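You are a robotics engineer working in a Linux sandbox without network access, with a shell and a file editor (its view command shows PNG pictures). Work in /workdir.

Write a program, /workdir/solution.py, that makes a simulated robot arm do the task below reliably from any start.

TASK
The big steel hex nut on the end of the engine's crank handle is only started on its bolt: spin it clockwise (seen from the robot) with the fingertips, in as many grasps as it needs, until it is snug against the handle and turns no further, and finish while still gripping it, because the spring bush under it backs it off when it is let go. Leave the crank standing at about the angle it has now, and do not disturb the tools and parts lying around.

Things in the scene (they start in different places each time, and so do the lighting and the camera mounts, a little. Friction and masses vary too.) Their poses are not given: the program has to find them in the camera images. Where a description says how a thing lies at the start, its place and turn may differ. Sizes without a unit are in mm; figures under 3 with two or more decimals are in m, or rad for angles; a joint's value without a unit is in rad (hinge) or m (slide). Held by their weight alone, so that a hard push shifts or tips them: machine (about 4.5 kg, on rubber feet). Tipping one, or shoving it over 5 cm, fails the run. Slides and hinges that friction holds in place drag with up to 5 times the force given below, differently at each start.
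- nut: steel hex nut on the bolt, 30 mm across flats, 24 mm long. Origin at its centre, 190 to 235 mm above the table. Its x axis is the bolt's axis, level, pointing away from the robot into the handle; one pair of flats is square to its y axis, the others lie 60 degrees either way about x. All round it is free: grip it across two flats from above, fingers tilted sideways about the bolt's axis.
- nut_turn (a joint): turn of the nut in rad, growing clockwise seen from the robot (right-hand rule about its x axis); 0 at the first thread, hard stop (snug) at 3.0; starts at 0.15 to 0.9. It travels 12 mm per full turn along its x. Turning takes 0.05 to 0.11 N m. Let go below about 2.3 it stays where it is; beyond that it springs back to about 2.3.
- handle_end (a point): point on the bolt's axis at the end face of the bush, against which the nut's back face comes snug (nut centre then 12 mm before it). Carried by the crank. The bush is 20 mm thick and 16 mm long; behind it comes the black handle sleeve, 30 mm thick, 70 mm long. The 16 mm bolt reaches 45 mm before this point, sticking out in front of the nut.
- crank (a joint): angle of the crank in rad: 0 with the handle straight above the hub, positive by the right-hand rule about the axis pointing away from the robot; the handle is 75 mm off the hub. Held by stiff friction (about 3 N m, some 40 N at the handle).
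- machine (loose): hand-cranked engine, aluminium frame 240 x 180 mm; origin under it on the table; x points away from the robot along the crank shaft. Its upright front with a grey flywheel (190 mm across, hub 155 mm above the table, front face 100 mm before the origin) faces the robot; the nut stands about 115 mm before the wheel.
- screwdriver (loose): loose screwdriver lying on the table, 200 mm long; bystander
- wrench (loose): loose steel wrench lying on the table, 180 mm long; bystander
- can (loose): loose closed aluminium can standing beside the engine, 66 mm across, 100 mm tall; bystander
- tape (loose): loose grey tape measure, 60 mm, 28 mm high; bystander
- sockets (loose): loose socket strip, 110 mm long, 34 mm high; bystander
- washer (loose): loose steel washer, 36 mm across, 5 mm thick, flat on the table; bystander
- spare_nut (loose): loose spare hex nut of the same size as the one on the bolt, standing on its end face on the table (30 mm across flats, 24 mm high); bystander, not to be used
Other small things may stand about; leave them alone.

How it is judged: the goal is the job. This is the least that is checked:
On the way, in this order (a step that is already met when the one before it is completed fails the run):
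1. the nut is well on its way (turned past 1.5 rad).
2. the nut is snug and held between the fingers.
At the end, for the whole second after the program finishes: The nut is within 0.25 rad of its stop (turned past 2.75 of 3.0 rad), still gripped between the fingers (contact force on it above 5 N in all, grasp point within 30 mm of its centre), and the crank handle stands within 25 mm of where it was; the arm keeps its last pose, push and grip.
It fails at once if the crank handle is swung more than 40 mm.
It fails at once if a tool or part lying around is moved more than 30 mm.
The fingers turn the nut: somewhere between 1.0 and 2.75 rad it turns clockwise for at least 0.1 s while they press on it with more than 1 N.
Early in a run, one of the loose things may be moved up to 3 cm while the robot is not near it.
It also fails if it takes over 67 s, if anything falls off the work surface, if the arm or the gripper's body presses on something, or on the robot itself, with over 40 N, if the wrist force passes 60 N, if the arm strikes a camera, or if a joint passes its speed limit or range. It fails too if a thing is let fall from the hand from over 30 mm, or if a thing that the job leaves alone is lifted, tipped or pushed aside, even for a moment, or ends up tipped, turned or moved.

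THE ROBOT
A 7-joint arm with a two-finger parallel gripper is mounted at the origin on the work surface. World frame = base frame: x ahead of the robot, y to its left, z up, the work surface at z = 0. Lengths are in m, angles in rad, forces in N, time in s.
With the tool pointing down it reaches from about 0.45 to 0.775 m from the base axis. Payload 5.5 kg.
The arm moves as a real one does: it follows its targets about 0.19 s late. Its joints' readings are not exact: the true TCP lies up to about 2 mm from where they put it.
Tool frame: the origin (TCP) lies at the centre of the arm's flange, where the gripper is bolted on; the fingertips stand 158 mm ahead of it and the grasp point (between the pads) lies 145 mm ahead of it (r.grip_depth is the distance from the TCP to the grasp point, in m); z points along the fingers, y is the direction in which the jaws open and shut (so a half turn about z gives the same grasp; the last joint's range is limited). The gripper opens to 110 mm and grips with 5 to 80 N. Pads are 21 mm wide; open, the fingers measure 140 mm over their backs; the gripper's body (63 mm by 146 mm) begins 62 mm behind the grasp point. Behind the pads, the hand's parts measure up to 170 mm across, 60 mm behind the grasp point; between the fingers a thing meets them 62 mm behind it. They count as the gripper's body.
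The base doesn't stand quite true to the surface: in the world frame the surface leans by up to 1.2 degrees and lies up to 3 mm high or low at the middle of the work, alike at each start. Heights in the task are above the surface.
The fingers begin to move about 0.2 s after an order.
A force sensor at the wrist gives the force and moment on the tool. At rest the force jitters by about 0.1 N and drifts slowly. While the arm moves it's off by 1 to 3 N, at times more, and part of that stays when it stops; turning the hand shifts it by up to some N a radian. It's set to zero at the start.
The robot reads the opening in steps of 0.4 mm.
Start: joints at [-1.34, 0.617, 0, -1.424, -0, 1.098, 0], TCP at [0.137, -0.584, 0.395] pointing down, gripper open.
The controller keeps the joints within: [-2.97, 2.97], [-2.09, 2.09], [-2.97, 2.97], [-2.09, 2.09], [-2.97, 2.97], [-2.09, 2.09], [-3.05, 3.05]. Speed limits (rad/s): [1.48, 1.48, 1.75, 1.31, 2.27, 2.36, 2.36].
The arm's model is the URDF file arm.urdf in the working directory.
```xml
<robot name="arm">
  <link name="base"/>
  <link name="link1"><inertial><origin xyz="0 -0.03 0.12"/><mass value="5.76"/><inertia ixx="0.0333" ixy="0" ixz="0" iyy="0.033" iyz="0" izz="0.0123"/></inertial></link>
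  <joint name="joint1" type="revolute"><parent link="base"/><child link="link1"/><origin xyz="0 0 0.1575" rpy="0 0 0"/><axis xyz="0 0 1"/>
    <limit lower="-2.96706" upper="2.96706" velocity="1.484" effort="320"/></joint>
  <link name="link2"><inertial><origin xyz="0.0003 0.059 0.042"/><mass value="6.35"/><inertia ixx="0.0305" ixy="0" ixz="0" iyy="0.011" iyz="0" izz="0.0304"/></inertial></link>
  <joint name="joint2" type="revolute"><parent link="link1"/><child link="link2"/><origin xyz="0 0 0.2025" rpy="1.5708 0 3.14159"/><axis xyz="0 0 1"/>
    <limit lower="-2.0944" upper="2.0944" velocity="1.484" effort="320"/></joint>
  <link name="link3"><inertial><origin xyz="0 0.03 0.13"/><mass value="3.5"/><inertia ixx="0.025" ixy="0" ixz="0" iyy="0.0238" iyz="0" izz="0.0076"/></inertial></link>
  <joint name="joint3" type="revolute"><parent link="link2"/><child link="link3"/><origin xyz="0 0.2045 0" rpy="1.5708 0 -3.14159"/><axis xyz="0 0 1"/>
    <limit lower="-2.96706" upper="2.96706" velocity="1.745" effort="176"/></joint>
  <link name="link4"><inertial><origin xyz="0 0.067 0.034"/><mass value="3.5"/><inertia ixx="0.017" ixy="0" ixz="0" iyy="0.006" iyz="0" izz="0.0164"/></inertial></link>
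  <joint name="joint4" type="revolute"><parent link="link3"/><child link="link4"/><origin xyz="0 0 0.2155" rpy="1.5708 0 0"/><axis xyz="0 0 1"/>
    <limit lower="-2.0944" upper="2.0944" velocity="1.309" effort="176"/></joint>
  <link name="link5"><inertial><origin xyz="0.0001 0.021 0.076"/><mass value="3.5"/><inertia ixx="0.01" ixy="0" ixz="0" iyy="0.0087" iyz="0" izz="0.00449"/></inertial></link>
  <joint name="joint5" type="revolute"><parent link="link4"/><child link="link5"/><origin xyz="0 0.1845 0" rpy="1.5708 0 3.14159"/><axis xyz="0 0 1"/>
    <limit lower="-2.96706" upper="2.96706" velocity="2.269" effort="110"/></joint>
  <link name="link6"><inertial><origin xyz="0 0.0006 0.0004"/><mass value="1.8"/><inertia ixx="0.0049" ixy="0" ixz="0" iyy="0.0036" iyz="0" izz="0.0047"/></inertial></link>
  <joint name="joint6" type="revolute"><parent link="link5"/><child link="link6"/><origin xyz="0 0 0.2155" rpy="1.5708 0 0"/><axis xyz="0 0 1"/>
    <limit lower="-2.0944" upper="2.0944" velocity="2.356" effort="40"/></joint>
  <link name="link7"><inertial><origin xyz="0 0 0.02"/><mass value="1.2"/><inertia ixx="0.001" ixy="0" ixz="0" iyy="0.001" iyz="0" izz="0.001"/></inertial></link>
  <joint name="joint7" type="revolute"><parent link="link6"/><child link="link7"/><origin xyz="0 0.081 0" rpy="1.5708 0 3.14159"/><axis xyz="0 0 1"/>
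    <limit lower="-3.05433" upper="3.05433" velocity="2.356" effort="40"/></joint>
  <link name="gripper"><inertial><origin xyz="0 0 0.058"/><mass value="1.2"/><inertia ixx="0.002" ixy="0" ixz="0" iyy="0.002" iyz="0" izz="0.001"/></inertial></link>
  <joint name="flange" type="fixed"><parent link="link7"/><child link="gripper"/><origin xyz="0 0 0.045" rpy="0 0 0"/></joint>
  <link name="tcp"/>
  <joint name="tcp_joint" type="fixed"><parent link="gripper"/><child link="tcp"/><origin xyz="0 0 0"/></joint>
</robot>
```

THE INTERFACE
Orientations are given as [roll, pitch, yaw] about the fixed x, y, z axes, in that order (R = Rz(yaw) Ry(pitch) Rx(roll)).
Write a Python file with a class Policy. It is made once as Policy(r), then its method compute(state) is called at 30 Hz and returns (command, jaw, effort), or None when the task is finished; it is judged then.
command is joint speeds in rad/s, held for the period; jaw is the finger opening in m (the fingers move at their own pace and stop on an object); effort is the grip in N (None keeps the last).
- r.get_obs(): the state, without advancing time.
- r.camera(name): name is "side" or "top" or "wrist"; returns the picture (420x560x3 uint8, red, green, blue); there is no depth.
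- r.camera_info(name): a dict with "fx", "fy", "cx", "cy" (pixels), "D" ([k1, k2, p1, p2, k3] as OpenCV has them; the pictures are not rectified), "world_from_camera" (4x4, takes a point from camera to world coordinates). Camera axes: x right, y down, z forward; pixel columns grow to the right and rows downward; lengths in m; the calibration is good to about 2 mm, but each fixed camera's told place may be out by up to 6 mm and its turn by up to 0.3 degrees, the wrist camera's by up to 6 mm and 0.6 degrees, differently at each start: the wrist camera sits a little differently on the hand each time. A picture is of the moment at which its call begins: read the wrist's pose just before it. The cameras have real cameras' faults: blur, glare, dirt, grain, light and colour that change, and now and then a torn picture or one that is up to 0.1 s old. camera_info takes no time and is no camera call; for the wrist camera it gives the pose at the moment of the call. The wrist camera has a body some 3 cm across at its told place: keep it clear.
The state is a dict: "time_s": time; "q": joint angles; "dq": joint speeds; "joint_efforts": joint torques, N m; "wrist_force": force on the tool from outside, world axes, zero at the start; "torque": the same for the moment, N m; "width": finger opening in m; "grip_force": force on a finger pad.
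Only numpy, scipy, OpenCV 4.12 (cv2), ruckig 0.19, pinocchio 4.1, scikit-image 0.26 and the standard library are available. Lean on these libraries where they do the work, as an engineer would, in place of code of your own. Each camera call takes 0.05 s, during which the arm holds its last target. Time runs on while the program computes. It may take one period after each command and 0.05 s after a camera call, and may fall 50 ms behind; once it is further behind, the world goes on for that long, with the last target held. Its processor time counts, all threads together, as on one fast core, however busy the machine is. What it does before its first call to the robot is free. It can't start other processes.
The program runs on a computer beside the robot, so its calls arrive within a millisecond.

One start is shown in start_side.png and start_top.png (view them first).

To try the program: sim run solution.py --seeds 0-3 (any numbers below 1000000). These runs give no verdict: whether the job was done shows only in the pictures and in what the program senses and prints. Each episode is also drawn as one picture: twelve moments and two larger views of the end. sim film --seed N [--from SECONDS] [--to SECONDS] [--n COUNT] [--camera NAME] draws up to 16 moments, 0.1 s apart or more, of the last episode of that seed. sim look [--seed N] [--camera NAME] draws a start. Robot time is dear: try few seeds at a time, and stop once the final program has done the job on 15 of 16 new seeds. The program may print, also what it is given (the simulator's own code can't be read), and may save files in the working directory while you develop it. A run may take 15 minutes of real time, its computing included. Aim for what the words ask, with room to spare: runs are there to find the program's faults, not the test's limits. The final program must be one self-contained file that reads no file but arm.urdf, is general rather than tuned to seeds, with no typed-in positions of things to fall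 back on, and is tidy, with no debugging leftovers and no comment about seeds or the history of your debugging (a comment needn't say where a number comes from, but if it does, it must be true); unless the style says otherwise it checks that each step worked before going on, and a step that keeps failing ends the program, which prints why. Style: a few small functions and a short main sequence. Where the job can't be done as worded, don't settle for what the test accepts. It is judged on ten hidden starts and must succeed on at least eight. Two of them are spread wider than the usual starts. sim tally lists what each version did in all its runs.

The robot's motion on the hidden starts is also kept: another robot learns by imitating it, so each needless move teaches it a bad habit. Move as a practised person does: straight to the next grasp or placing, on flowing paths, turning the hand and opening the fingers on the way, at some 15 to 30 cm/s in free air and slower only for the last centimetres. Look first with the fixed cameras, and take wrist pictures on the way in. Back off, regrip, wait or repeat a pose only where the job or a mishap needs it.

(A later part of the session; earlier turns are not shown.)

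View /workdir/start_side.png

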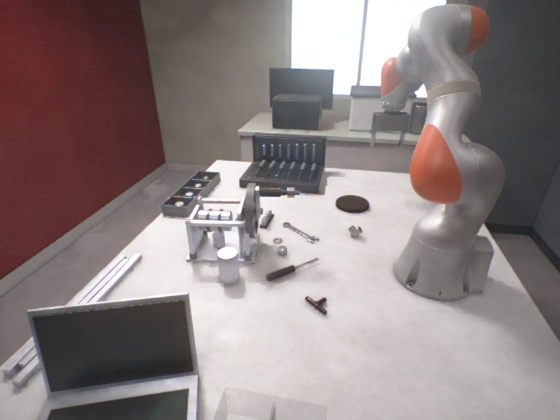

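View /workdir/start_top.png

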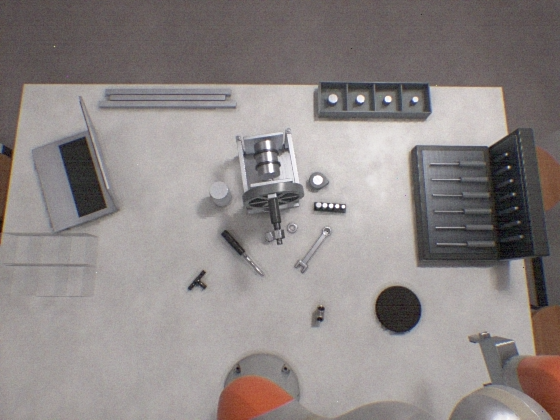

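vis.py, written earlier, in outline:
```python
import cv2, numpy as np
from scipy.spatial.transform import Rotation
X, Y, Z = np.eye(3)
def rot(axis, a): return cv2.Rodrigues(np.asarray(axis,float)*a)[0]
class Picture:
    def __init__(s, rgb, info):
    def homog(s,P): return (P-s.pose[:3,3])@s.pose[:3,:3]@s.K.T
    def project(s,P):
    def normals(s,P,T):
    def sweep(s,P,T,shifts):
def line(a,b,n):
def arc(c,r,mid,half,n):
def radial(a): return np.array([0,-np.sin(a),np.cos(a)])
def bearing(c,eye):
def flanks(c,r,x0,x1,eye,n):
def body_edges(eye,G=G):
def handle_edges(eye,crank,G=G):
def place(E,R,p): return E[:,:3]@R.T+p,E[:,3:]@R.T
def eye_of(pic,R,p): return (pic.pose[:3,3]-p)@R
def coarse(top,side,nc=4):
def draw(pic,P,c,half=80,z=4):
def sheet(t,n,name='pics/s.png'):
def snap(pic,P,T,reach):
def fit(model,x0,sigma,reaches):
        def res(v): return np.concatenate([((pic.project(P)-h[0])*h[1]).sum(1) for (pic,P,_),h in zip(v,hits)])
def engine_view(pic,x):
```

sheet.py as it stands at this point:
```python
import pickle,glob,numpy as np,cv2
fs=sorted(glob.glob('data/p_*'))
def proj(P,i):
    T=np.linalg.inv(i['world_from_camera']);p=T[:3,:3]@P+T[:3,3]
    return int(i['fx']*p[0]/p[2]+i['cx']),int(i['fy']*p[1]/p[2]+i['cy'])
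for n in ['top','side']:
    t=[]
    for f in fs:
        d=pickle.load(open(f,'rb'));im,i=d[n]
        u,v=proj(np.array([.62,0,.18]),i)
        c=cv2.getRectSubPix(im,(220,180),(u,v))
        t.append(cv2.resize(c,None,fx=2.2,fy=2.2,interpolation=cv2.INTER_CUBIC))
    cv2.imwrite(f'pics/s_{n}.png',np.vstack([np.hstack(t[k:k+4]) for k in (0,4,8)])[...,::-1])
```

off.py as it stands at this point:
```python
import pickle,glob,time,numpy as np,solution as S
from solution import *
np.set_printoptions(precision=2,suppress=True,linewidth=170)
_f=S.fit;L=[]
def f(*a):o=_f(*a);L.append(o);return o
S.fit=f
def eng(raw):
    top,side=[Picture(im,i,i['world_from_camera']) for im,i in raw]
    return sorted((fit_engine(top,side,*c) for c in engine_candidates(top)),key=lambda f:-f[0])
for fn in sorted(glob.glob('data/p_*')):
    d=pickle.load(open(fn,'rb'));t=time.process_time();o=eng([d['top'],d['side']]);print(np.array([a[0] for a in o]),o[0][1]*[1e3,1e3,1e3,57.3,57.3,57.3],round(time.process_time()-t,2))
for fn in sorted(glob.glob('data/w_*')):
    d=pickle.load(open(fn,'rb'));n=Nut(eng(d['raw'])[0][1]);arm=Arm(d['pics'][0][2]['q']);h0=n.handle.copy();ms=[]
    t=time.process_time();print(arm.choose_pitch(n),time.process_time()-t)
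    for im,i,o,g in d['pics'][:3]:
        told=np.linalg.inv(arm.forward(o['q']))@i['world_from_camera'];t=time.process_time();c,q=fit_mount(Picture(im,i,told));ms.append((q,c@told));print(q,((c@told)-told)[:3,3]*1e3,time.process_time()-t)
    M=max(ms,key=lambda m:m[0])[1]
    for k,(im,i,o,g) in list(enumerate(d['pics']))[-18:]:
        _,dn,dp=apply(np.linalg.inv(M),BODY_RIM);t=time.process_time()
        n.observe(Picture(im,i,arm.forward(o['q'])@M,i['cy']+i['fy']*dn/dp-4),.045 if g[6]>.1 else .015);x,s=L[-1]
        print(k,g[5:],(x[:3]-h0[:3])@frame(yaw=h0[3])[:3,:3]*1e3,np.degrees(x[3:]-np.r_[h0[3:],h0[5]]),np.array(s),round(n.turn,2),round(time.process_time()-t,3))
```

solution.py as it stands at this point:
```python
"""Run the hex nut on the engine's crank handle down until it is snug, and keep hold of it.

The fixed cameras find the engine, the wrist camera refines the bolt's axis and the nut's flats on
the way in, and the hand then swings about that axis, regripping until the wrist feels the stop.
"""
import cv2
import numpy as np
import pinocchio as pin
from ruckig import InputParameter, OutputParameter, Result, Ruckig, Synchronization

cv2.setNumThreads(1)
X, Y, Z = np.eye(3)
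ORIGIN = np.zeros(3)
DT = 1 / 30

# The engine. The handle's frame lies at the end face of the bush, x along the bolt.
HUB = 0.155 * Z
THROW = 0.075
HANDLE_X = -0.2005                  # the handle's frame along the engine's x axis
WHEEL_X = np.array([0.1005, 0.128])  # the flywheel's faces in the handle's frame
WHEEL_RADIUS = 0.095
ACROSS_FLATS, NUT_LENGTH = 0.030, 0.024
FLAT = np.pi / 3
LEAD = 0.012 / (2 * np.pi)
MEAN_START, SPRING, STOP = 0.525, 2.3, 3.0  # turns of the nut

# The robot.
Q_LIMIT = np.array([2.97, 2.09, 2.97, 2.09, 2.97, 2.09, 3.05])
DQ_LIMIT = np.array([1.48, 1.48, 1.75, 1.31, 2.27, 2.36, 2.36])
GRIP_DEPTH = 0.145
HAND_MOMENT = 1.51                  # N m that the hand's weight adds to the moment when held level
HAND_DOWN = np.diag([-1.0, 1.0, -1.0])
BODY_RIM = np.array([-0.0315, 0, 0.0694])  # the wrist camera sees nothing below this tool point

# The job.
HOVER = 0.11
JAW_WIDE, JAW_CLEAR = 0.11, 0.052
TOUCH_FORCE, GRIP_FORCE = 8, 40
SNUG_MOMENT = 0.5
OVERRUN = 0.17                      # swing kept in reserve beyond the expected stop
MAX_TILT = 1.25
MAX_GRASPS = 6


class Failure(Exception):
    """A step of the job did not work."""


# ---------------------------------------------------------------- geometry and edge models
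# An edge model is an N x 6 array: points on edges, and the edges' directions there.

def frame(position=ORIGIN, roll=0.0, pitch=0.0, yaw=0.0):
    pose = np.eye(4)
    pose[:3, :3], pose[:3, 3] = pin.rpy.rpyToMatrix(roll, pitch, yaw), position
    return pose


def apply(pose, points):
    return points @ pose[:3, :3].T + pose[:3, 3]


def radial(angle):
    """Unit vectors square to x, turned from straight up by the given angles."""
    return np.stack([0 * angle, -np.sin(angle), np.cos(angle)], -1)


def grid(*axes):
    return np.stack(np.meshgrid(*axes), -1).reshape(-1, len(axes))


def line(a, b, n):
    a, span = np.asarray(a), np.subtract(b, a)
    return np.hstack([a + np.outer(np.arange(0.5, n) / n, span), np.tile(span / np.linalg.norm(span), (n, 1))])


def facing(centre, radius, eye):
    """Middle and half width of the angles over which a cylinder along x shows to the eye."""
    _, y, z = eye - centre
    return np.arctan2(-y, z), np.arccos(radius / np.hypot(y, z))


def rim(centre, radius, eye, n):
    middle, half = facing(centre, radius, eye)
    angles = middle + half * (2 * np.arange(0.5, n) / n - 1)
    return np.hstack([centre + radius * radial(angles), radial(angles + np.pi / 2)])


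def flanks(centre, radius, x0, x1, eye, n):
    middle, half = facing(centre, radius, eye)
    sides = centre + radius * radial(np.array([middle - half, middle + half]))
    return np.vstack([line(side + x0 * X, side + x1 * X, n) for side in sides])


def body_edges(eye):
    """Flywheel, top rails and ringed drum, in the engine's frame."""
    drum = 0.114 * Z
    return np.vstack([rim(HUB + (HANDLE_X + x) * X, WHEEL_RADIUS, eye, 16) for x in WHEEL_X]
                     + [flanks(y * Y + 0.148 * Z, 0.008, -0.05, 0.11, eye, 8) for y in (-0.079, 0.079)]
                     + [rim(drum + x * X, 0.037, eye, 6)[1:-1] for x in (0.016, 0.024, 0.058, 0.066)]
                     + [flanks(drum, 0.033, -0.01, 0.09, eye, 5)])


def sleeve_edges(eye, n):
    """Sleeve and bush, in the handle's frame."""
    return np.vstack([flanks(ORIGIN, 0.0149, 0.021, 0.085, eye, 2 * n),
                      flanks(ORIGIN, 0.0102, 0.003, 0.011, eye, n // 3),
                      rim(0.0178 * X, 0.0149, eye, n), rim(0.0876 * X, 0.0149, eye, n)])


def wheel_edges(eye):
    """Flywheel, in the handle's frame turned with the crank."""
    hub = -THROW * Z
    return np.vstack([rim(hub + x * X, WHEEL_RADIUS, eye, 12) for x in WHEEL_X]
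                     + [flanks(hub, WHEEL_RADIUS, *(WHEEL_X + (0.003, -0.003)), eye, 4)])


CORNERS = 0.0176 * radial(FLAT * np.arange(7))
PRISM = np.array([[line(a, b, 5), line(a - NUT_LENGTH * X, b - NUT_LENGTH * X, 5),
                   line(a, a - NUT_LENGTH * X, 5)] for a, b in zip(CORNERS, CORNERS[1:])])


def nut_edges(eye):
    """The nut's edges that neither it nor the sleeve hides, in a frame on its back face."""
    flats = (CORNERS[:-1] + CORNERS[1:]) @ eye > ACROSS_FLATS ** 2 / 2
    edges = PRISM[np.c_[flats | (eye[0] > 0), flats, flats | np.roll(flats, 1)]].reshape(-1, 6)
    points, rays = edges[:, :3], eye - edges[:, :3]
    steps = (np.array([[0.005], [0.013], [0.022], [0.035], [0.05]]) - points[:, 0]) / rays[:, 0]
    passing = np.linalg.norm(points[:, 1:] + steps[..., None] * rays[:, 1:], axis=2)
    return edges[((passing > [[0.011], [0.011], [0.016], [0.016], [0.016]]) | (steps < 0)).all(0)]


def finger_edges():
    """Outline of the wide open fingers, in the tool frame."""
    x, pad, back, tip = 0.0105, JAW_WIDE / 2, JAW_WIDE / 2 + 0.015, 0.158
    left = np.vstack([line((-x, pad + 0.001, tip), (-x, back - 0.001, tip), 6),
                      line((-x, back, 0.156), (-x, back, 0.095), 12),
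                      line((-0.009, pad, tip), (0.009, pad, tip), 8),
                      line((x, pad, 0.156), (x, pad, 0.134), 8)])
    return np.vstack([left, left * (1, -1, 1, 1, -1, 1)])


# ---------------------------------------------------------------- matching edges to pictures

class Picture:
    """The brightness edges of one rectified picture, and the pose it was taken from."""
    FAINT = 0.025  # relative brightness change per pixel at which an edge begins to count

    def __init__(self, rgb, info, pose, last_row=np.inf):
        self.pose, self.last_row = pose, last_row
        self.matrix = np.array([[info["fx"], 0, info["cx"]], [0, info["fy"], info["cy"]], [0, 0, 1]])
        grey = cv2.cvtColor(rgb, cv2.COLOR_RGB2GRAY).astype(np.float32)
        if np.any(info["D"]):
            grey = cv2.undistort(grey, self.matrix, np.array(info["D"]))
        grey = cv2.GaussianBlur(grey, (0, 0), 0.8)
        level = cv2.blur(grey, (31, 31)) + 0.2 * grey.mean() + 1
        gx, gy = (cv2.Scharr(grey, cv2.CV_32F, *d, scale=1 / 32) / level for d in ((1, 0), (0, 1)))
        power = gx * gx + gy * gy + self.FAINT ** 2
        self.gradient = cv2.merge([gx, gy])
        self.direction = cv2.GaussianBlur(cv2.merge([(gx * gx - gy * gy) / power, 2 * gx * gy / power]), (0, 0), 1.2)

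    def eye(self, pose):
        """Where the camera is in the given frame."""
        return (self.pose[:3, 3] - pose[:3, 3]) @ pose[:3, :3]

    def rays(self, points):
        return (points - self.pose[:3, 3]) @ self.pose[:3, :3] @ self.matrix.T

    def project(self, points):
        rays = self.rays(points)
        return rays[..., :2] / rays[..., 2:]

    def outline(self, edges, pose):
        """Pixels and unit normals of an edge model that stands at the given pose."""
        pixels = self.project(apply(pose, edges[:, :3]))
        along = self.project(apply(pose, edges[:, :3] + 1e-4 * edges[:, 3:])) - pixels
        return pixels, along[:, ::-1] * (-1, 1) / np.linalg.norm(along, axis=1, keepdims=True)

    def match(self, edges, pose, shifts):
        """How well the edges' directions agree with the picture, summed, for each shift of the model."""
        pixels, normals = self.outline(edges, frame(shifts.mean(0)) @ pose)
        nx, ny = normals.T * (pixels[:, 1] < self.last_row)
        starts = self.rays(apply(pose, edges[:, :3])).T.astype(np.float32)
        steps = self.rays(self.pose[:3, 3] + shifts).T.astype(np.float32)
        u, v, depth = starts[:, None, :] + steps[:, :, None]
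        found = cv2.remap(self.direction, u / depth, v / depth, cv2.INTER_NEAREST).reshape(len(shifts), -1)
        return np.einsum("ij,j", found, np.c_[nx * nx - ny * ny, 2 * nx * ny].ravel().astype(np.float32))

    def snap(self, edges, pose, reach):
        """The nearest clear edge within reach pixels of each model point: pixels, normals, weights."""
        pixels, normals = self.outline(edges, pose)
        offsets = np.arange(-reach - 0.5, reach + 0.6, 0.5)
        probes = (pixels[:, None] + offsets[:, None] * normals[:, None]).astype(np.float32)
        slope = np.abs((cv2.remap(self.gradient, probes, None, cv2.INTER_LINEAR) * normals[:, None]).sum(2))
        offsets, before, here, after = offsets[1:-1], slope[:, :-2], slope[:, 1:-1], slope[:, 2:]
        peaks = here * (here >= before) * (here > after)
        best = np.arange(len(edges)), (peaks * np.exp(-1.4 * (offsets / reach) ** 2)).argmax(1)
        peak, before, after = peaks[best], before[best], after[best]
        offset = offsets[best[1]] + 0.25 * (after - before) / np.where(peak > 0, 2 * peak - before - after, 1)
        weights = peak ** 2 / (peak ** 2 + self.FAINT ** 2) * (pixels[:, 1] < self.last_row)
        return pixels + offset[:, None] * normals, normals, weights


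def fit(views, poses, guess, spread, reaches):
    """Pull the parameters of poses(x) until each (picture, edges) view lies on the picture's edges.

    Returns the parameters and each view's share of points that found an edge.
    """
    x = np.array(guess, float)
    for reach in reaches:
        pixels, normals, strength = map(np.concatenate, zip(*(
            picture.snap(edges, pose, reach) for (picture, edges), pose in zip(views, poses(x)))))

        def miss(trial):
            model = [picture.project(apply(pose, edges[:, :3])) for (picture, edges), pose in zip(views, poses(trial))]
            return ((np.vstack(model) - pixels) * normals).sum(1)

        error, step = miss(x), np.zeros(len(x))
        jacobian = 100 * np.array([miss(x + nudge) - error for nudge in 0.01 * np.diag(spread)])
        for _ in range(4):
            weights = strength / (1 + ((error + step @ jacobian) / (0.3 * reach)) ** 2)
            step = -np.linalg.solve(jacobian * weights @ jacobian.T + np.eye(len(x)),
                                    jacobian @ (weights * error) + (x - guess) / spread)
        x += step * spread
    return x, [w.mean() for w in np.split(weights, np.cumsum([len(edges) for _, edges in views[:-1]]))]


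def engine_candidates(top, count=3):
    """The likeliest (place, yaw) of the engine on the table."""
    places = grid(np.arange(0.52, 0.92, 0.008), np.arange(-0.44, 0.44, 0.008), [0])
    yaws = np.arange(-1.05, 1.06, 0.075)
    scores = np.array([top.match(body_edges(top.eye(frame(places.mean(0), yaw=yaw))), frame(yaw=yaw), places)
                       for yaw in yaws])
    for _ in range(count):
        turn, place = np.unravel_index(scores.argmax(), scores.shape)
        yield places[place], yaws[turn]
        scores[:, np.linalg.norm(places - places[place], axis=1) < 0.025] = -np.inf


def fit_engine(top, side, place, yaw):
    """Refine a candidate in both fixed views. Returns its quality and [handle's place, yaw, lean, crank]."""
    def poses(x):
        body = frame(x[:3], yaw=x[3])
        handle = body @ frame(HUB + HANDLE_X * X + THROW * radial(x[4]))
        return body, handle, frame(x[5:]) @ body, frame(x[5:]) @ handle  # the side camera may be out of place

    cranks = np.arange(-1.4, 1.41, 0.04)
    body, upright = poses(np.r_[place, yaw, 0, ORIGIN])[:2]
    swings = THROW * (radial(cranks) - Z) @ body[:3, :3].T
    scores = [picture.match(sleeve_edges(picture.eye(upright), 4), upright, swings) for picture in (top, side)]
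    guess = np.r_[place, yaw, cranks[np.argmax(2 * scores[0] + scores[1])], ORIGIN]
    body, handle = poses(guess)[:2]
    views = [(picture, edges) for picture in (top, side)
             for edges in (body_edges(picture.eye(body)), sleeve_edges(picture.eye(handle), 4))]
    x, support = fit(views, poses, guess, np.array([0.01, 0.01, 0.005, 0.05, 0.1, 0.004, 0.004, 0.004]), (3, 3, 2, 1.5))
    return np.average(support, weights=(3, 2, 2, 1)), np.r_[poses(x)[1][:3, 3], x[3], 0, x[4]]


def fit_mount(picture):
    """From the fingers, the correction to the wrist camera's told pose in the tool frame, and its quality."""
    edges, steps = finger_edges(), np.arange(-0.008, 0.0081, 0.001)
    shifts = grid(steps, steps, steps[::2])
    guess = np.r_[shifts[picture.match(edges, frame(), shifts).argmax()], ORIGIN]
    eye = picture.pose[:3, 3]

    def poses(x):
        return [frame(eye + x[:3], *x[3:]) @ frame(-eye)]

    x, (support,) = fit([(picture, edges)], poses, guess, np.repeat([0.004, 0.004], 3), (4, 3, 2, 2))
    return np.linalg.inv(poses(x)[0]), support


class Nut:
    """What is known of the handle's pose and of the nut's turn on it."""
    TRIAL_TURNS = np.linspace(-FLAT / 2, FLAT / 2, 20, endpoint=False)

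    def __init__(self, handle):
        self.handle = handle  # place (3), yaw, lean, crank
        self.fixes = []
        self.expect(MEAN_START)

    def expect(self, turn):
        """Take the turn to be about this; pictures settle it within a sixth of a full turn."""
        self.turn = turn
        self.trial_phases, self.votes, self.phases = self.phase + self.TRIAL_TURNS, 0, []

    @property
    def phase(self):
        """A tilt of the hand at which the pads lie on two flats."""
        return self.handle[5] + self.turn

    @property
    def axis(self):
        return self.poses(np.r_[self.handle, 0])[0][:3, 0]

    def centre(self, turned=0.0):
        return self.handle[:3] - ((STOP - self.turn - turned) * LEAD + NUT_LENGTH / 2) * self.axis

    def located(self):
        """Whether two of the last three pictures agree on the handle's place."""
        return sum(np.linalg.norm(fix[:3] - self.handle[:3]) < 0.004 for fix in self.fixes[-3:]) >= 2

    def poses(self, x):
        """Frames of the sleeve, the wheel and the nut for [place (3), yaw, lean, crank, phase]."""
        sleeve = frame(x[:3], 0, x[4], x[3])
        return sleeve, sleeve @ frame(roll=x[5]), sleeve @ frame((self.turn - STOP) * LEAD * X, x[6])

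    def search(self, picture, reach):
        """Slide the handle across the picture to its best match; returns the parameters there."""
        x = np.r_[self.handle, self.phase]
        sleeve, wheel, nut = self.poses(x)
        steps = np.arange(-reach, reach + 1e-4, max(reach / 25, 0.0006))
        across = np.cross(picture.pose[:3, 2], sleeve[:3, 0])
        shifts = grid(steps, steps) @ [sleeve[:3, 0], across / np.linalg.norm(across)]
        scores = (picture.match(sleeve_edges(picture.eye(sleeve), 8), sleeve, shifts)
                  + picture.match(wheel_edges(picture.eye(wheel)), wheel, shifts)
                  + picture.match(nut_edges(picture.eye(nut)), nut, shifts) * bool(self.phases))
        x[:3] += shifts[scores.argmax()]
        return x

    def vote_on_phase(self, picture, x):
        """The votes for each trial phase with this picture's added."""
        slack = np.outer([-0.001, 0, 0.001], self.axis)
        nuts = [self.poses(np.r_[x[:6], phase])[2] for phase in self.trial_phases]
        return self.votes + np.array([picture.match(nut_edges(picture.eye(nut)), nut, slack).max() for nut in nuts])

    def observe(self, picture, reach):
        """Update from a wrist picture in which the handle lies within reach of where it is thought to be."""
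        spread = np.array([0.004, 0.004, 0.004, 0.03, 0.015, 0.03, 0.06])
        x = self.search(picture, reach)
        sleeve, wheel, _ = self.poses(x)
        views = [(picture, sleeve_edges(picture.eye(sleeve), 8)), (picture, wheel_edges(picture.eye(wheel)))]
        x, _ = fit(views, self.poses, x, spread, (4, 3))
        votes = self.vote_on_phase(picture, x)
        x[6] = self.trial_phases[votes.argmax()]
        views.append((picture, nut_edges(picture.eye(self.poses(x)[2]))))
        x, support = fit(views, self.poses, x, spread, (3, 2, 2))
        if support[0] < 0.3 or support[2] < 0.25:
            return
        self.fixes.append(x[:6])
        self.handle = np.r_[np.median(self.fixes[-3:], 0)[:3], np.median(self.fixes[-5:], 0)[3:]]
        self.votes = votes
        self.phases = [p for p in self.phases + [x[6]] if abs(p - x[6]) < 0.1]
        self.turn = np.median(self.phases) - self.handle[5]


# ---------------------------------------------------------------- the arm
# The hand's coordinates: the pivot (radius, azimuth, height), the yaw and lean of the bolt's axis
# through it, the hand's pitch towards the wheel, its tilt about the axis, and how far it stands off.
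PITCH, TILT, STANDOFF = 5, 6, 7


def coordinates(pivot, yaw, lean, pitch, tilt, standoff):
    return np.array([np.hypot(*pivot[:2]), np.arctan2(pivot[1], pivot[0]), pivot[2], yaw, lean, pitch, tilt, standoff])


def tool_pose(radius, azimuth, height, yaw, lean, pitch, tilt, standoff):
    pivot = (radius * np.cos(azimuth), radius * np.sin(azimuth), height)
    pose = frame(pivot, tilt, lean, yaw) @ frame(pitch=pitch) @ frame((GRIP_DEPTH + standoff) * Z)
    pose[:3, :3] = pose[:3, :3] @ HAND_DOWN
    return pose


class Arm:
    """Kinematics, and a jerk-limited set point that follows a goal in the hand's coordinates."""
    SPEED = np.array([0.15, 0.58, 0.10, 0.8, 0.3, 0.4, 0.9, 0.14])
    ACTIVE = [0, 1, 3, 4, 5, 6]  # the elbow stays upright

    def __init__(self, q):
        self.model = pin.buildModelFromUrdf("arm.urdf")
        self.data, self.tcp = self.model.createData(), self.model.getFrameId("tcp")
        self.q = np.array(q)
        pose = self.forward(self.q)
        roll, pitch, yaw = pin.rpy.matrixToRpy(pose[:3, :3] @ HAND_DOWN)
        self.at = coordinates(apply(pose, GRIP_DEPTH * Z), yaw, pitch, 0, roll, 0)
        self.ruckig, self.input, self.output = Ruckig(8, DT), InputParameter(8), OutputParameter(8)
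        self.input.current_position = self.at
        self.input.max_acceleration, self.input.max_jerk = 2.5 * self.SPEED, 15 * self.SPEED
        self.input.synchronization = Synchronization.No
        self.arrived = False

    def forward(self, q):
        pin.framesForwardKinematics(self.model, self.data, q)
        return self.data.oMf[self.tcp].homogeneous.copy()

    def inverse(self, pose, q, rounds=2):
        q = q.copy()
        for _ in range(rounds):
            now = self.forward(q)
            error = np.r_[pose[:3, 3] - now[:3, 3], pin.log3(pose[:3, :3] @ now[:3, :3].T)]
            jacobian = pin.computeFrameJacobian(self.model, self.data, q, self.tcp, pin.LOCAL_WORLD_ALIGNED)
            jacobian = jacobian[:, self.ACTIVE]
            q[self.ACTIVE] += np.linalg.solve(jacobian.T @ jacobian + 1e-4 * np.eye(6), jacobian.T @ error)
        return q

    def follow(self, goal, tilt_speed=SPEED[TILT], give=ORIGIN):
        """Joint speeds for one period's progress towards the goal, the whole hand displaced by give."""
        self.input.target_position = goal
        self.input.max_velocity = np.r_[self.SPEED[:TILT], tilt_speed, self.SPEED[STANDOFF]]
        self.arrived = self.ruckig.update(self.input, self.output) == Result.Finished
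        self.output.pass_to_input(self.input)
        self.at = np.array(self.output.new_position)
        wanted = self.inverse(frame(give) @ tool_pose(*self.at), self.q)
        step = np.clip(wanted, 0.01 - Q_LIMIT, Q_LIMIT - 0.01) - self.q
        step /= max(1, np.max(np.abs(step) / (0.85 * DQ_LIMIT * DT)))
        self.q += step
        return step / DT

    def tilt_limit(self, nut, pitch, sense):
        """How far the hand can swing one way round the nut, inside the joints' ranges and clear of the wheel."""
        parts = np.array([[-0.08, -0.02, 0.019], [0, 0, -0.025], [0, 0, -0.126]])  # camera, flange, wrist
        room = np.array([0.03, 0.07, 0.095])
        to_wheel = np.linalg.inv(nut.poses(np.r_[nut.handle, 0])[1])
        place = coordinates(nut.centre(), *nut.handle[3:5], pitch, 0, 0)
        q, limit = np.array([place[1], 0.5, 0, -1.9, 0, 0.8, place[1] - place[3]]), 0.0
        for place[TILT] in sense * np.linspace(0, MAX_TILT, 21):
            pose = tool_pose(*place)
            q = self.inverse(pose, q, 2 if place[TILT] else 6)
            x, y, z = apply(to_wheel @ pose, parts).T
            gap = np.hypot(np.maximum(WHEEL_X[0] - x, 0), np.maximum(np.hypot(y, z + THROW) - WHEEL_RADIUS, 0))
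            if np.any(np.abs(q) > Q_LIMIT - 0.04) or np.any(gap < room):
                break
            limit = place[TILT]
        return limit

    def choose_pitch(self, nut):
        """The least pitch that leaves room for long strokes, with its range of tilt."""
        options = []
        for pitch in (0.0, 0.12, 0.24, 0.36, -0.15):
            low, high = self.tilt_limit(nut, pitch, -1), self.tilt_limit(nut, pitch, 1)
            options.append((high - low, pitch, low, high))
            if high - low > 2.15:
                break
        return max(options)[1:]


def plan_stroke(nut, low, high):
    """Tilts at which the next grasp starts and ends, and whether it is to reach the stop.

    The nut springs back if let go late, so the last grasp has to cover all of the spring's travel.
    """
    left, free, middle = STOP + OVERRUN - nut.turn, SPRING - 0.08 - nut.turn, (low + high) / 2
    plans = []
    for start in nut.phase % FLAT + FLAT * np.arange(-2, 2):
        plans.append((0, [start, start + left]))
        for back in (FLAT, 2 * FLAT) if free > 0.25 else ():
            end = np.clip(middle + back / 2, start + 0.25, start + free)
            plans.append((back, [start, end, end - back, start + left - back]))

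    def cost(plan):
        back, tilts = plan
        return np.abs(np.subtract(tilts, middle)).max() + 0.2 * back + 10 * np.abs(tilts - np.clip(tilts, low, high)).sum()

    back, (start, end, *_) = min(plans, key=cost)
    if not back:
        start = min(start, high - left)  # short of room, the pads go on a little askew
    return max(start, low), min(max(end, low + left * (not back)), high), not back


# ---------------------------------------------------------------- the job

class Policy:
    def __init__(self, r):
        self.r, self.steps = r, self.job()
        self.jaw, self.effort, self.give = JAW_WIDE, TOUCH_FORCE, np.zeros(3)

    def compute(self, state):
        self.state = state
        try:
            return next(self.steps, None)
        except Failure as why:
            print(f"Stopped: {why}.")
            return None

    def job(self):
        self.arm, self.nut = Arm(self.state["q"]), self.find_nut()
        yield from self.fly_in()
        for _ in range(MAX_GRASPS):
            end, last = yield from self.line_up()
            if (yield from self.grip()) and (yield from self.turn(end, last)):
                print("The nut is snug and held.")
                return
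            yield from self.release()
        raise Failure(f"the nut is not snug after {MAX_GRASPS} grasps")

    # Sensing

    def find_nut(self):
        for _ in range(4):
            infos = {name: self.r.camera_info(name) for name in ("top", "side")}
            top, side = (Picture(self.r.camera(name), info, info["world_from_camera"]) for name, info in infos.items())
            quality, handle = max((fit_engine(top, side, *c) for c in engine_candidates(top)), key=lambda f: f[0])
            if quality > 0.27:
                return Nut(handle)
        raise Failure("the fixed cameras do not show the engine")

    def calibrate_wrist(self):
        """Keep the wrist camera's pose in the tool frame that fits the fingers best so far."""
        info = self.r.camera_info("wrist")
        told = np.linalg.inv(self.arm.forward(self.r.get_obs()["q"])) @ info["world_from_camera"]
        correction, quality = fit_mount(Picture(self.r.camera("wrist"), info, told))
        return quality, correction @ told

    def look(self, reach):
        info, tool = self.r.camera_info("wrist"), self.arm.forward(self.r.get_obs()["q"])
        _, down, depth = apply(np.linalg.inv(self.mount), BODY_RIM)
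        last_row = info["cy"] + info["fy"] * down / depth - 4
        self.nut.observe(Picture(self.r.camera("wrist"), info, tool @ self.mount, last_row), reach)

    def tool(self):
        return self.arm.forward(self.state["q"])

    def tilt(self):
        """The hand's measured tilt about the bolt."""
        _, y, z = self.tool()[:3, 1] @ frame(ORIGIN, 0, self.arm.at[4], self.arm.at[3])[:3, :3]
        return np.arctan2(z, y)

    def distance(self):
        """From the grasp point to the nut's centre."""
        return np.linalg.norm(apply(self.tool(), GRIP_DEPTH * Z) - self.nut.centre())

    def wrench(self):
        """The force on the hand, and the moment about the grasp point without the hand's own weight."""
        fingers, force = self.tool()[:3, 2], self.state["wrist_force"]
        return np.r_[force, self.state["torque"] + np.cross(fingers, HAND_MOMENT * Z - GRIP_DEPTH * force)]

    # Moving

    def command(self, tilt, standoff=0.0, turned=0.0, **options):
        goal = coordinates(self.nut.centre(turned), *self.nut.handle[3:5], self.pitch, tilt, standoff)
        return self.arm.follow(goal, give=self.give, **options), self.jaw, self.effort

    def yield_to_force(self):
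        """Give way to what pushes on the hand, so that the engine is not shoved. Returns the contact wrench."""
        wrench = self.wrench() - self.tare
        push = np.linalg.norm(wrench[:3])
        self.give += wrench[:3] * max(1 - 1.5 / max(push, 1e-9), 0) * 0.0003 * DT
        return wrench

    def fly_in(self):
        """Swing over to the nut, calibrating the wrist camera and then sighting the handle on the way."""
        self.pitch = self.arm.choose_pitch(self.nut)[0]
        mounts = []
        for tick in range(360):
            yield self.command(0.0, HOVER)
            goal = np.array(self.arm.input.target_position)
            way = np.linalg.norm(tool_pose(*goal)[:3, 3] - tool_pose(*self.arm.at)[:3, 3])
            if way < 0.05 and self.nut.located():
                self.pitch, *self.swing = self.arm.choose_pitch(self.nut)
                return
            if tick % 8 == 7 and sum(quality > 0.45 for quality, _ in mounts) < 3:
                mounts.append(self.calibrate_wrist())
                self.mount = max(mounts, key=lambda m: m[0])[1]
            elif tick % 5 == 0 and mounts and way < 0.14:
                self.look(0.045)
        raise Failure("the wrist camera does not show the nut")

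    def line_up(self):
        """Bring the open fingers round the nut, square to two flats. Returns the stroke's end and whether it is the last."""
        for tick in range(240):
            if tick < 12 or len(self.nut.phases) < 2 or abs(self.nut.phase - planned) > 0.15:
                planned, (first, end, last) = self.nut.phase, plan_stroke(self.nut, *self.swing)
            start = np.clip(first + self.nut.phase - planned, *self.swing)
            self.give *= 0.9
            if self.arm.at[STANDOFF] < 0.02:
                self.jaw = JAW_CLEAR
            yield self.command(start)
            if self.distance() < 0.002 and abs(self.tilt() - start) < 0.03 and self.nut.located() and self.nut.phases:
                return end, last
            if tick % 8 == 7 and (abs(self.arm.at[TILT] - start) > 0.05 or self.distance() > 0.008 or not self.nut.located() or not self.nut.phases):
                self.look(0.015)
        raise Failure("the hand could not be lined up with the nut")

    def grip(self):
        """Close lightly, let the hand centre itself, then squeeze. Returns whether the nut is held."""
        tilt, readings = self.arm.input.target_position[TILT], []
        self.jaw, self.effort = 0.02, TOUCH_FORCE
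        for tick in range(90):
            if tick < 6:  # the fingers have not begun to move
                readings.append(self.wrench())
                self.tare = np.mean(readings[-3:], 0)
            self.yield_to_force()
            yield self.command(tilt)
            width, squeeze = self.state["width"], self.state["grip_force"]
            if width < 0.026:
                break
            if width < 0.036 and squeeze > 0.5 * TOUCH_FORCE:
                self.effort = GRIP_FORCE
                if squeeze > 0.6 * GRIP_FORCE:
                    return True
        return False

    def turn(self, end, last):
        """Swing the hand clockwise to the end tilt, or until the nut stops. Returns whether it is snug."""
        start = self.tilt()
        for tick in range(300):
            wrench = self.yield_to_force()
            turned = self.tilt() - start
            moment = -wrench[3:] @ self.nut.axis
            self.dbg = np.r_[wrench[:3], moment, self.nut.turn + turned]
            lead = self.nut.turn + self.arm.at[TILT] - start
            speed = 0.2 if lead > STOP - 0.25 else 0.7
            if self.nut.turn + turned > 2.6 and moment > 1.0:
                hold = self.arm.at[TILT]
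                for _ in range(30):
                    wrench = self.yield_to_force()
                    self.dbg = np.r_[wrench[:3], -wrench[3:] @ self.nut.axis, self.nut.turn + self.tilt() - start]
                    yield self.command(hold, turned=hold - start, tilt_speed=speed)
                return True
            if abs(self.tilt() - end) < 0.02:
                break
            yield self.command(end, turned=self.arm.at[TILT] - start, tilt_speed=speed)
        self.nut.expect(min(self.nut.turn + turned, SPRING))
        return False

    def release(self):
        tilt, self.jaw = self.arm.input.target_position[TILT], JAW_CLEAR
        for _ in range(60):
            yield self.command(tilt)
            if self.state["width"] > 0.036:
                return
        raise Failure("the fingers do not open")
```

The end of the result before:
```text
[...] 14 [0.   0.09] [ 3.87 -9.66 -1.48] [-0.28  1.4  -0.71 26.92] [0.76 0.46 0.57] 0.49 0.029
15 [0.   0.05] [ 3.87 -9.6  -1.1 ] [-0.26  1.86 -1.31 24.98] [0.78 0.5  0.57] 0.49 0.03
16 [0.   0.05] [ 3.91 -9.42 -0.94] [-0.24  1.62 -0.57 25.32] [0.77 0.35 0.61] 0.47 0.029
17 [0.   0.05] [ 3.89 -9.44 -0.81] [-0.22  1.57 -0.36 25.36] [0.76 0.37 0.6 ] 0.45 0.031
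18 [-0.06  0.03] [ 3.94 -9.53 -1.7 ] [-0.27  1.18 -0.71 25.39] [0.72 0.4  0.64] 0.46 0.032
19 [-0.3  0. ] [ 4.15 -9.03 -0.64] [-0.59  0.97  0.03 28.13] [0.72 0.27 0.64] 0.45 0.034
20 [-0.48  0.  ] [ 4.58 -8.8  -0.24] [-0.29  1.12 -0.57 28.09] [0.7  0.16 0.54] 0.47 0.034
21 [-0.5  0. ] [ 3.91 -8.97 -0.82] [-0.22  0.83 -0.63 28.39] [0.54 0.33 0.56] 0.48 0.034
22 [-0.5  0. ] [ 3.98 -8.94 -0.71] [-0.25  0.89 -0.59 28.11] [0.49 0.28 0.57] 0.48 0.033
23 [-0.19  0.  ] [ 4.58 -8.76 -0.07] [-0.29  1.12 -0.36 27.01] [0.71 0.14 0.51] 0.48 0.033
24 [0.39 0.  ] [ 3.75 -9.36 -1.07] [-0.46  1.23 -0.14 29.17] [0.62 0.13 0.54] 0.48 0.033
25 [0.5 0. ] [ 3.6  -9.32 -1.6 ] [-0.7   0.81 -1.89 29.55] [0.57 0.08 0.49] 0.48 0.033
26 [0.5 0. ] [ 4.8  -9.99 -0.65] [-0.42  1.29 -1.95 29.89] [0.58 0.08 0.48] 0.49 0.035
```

```bash
cd /workdir; cat > off2.py <<'E'
import pickle,glob,sys,numpy as np,solution as S
from solution import *
from vis import sheet
np.set_printoptions(precision=2,suppress=True,linewidth=170)
_f=S.fit;L=[]
def f(v,p,*a):o=_f(v,p,*a);L.append((v,p,o));return o
S.fit=f
d=pickle.load(open(sorted(glob.glob('data/p_*'))[9],'rb'));raw=[d['top'],d['side']]
top,side=[Picture(im,i,i['world_from_camera']) for im,i in raw];t=[[],[]]
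for c in engine_candidates(top):
    fit_engine(top,side,*c);v,p,(x,s)=L[-1];print(c,x*1e3,np.array(s))
    for k in(0,1):
        im=cv2.undistort(raw[k][0],v[2*k][0].matrix,raw[k][1]['D']);u=v[2*k][0].project(np.array([.6,.05,.15]))
        im=cv2.resize(cv2.getRectSubPix(im,(160,160),tuple(u)),None,fx=4,fy=4,interpolation=cv2.INTER_CUBIC)
        for j in(2*k,2*k+1):
            for q in (v[j][0].outline(v[j][1],p(x)[j])[0]-u+80)*4-.5:cv2.circle(im,tuple(map(int,q.round())),1,(255,0,0),-1)
        t[k].append(im[...,::-1])
sheet(t[0]+t[1],3)
E
python off2.py
```

View /workdir/pics/s.png

```text
(array([0.66, 0.08, 0.  ]), np.float64(0.524999999999999)) [652.29  77.39  -1.9  526.35 764.89  -3.43   1.31  -3.34] [0.38 0.15 0.44 0.38]
(array([0.68, 0.1 , 0.  ]), np.float64(0.44999999999999907)) [681.48  95.19  -3.1  459.52 231.85   2.31   2.64  -1.5 ] [0.26 0.31 0.26 0.25]
(array([0.62, 0.06, 0.  ]), np.float64(0.524999999999999)) [626.    62.28  -2.42 506.88 420.76  -3.36   1.68  -3.31] [0.3  0.37 0.31 0.34]
```

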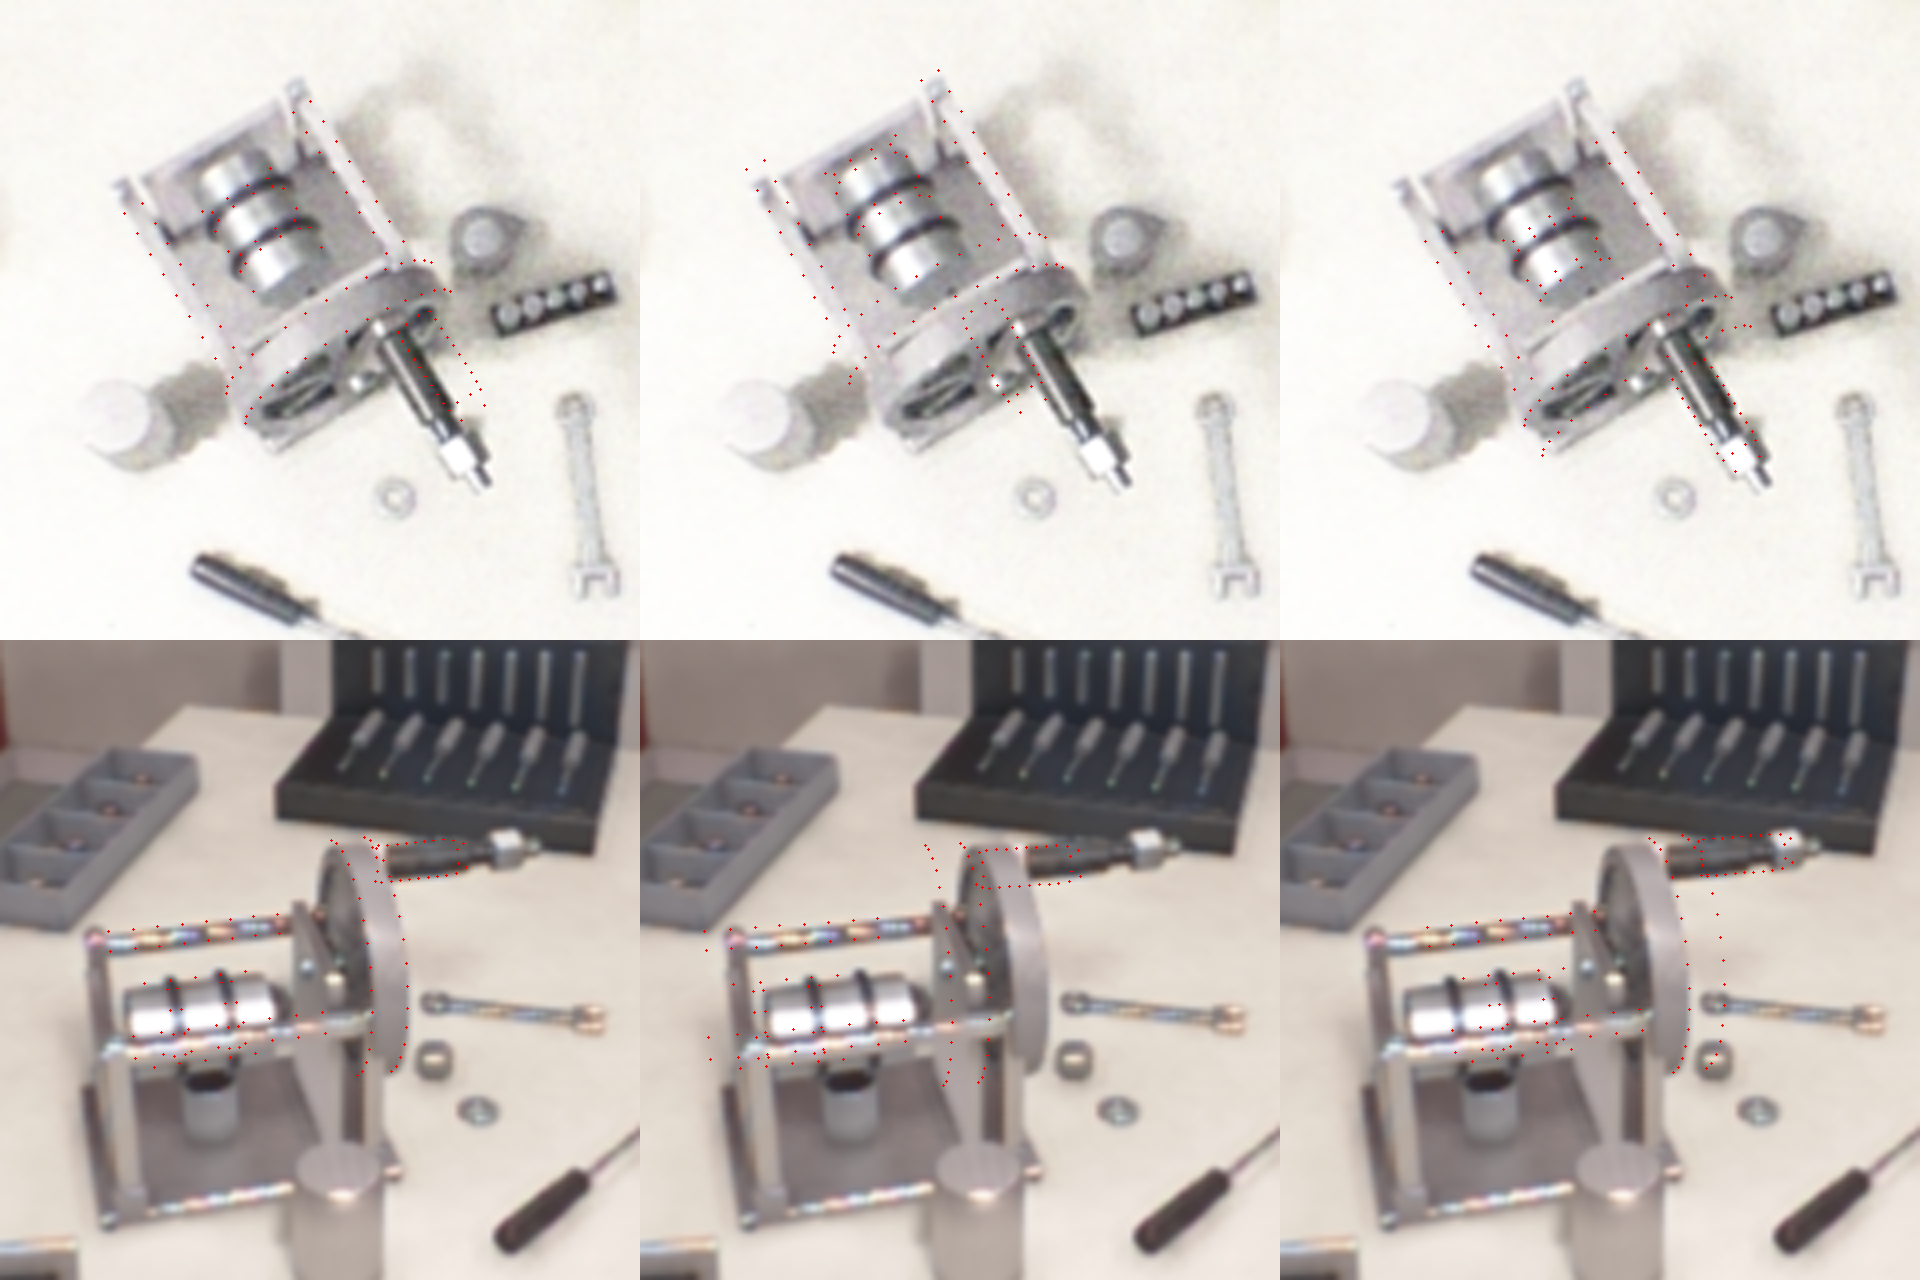

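```bash
cd /workdir; python - <<'E'
s=open('solution.py').read()
a=s.index('def engine_candidates');b=s.index('def fit_mount')
s=s[:a]+'''def peaks(scores, places, apart, count):
    """Indices of the best few scores whose places lie apart."""
    scores = scores.copy()
    for _ in range(count):
        best = scores.argmax()
        yield best
        scores[np.linalg.norm(places - places[best], axis=1) < apart] = -np.inf


def engine_poses(x):
    """Frames of the body for two views, then of the handle, for [place (3), yaw, crank, side view's offset (3)]."""
    body, offset = frame(x[:3], yaw=x[3]), frame(x[5:])
    handle = body @ frame(HUB + HANDLE_X * X + THROW * radial(x[4]))
    return body, offset @ body, handle, offset @ handle


def fit_engine(pictures, guess, with_handle):
    body, _, handle, _ = engine_poses(guess)
    views = [(picture, body_edges(picture.eye(body))) for picture in pictures]
    if with_handle:
        views += [(picture, sleeve_edges(picture.eye(handle), 4)) for picture in pictures]
    spread = np.array([0.01, 0.01, 0.005, 0.05, 0.1, 0.004, 0.004, 0.004])
    x, support = fit(views, engine_poses, guess, spread, (3, 3, 2, 1.5))
    return np.average(support, weights=(2, 1, 2, 1)[:len(views)]), x


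def find_handle(top, side):
    """Search the table for the engine, then its crank. Returns the quality and [place (3), yaw, lean, crank]."""
    places = grid(np.arange(0.52, 0.92, 0.008), np.arange(-0.44, 0.44, 0.008), [0])
    yaws = np.arange(-1.05, 1.06, 0.075)
    scores = np.array([top.match(body_edges(top.eye(frame(places.mean(0), yaw=yaw))), frame(yaw=yaw), places)
                       for yaw in yaws])
    guesses = [np.r_[places[k], yaws[scores[:, k].argmax()], 0, ORIGIN] for k in peaks(scores.max(0), places, 0.025, 4)]
    _, x = max((fit_engine((top, side), guess, False) for guess in guesses), key=itemgetter(0))

    cranks, uprights = np.arange(-1.4, 1.41, 0.03), engine_poses(x)[2:]
    swings = apply(frame(yaw=x[3]), THROW * (radial(cranks) - Z))
    scores = sum(weight * picture.match(sleeve_edges(picture.eye(upright), 4), upright, swings)
                 for weight, picture, upright in zip((2, 1), (top, side), uprights))
    guesses = [np.r_[x[:4], cranks[k], x[5:]] for k in peaks(scores, swings, 0.014, 3)]
    quality, x = max((fit_engine((top, side), guess, True) for guess in guesses), key=itemgetter(0))
    return quality, np.r_[engine_poses(x)[2][:3, 3], x[3], 0, x[4]]


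'''+s[b:]
s=s.replace('import cv2\n','from operator import itemgetter\n\nimport cv2\n',1)
s=s.replace('max((fit_engine(top, side, *c) for c in engine_candidates(top)), key=lambda f: f[0])','find_handle(top, side)').replace('key=lambda m: m[0]','key=itemgetter(0)')
s=s.replace('TRIAL_TURNS = np.linspace(-FLAT / 2, FLAT / 2, 20, endpoint=False)','TRIAL_PHASES = np.linspace(0, FLAT, 20, endpoint=False)')
s=s.replace('''        self.turn = turn
        self.trial_phases, self.votes, self.phases = self.phase + self.TRIAL_TURNS, 0, []
''','''        self.turn = self.expected = turn
        self.votes, self.phases = 0, []
''').replace('self.trial_phases','self.TRIAL_PHASES')
s=s.replace('''        self.phases = [p for p in self.phases + [x[6]] if abs(p - x[6]) < 0.1]
        self.turn = np.median(self.phases) - self.handle[5]
''','''        self.phases = [phase for phase in self.phases + [x[6]] if abs(wrap(phase - x[6])) < 0.1]
        phase = x[6] + np.median(wrap(self.phases[-3:] - x[6]))
        self.turn = self.expected + wrap(phase - self.handle[5] - self.expected)
''')
s=s.replace('''def grid(''','''def wrap(angle):
    """The smallest turn that leaves a hexagon standing as this one does."""
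    return (angle + FLAT / 2) % FLAT - FLAT / 2


def grid(''')
open('solution.py','w').write(s)
s=open('off.py').read()
s=s.replace("sorted((fit_engine(top,side,*c) for c in engine_candidates(top)),key=lambda f:-f[0])","[find_handle(top,side)]").replace("print(np.array([a[0] for a in o]),","print(np.array([np.mean(l[1]) for l in L[-7:]]),np.array(o[0][0]),")
open('off.py','w').write(s)
E
OMP_NUM_THREADS=1 python off.py | head -22; cat solution.py dev_tail.py > dev.py; sim run dev.py --seeds 2-3
cat > plot.py <<'E'
import pickle,sys,glob,numpy as np
np.set_printoptions(precision=2,suppress=True,linewidth=200)
from solution import frame
f=glob.glob(f'data/r_*{sys.argv[1]}.pkl')[0];d=pickle.load(open(f,'rb'));n=int(sys.argv[2]);t0=float(sys.argv[3]) if len(sys.argv)>3 else 0
L=d['log'];h=L[-1]['h'];R=frame(yaw=h[3],pitch=h[4])[:3,:3]
for l in L[::n]:
    s=l['st']
    if s['time_s']<t0:continue
    Rt=R@frame(roll=l['tilt'])[:3,:3]
    print(f"{s['time_s']:5.2f} {l['w'][:7]:7} tl {l['at'][6]:5.2f} {l['tilt']:6.3f} turn {l['turn']:.2f} w {s['width']*1e3:5.1f} g {s['grip_force']:4.1f} F",l['wr'][:3]@Rt,'M',l['wr'][3:]@Rt,'give',l['give']@R*1e3,'gp',(l['gp']-h[:3])@R*1e3)
E
```

```text
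[0.41 0.09 0.23 0.1  0.5  0.37 0.34] 0.49849934022757997 [470.78 -11.11 211.37 -14.78   0.   -47.61] 0.55
[0.42 0.11 0.12 0.25 0.5  0.41 0.4 ] 0.5187766441579731 [501.53  20.49 228.81 -14.44   0.    10.17] 0.53
[0.38 0.25 0.32 0.14 0.48 0.29 0.34] 0.4726798175561224 [453.76 190.88 226.05  22.37   0.   -21.77] 0.52
[0.34 0.27 0.21 0.25 0.45 0.35 0.37] 0.47019178916296966 [ 503.84 -113.02  215.95    1.13    0.     35.3 ] 0.53
[0.33 0.22 0.26 0.11 0.43 0.29 0.3 ] 0.4500834407639472 [565.46  28.47 225.51 -31.13   0.    12.98] 0.51
[0.38 0.3  0.26 0.19 0.46 0.4  0.36] 0.4923064919926449 [505.65 233.1  202.6    1.11   0.   -50.78] 0.5
[0.37 0.28 0.25 0.12 0.44 0.43 0.44] 0.46350890833648833 [ 415.01 -168.15  195.      0.74    0.     61.39] 0.37
[0.37 0.26 0.3  0.28 0.42 0.31 0.35] 0.44591078532064476 [435.16 180.19 224.82  -4.56   0.   -21.78] 0.37
[0.34 0.25 0.26 0.08 0.45 0.36 0.38] 0.44822144785476165 [456.27  54.12 216.41   8.51   0.    40.4 ] 0.38
[0.42 0.27 0.32 0.23 0.53 0.41 0.38] 0.5313081505690356 [491.95 -47.59 221.93  29.47   0.    23.44] 0.37
[0.3  0.1  0.16 0.08 0.41 0.33 0.28] 0.428609620299228 [487.93 -55.85 229.25 -14.83   0.     2.03] 0.36
[0.28 0.24 0.23 0.09 0.45 0.32 0.37] 0.4425470074595026 [459.81 157.44 213.21   5.44   0.   -41.42] 0.37
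(0.0, np.float64(-1.25), np.float64(1.25)) 0.004771670000000228
0.7442088576025925 [ 0.95 -0.43  4.02] 0.014340629000000327
0.838028417520754 [ 0.91 -0.31  3.33] 0.010482588000000348
0.7771555632862108 [ 0.95 -0.31  3.38] 0.010485743999999464
7 [0.   0.11] [-1.02  3.02 -3.79] [-0.4   1.88 -1.46 86.53] [0.45 0.52 0.65] 0.49 0.027
8 [0.   0.11] [-1.96  3.26 -5.23] [ 0.48  2.1  -1.27 84.51] [0.53 0.38 0.6 ] 0.47 0.022
9 [0.   0.11] [-1.37  2.29 -4.01] [-0.12  1.84 -0.73 87.51] [0.54 0.55 0.63] 0.49 0.022
10 [0.   0.11] [-1.39  2.24 -3.84] [-0.16  1.76 -0.61 84.17] [0.64 0.55 0.59] 0.45 0.021
11 [0.   0.11] [-1.33  2.25 -3.92] [-0.17  1.69 -0.54 83.93] [0.58 0.56 0.57] 0.43 0.023
12 [0.   0.09] [-1.28  2.25 -3.87] [-0.18  1.7  -0.5  84.  ] [0.57 0.57 0.6 ] 0.43 0.022
seed 2: ran (12.52 s, 0.27 s of it while the program computed)
  peaks (forces smoothed over 0.04 s; joint_speed as a share of its limit): {'wrist_N': 13.02, 'joint_speed': 0.42}
  printed:
    The nut is snug and held.
    log 8012105928113 pitch 0.0 swing [-1.25  1.25] pics 13
seed 3: ran (18.17 s, 0.16 s of it while the program computed)
  peaks (forces smoothed over 0.04 s; joint_speed as a share of its limit): {'wrist_N': 12.58, 'joint_speed': 0.49}
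  printed:
    The nut is snug and held.
    log 8020421880366 pitch 0.0 swing [-1.25  1.25] pics 21
seed 2 drawn, picture: /workdir/pics/film_18_2.png
seed 3 drawn, picture: /workdir/pics/film_18_3.png
2 run
Exception ignored on flushing sys.stdout:
BrokenPipeError: [Errno 32] Broken pipe
```

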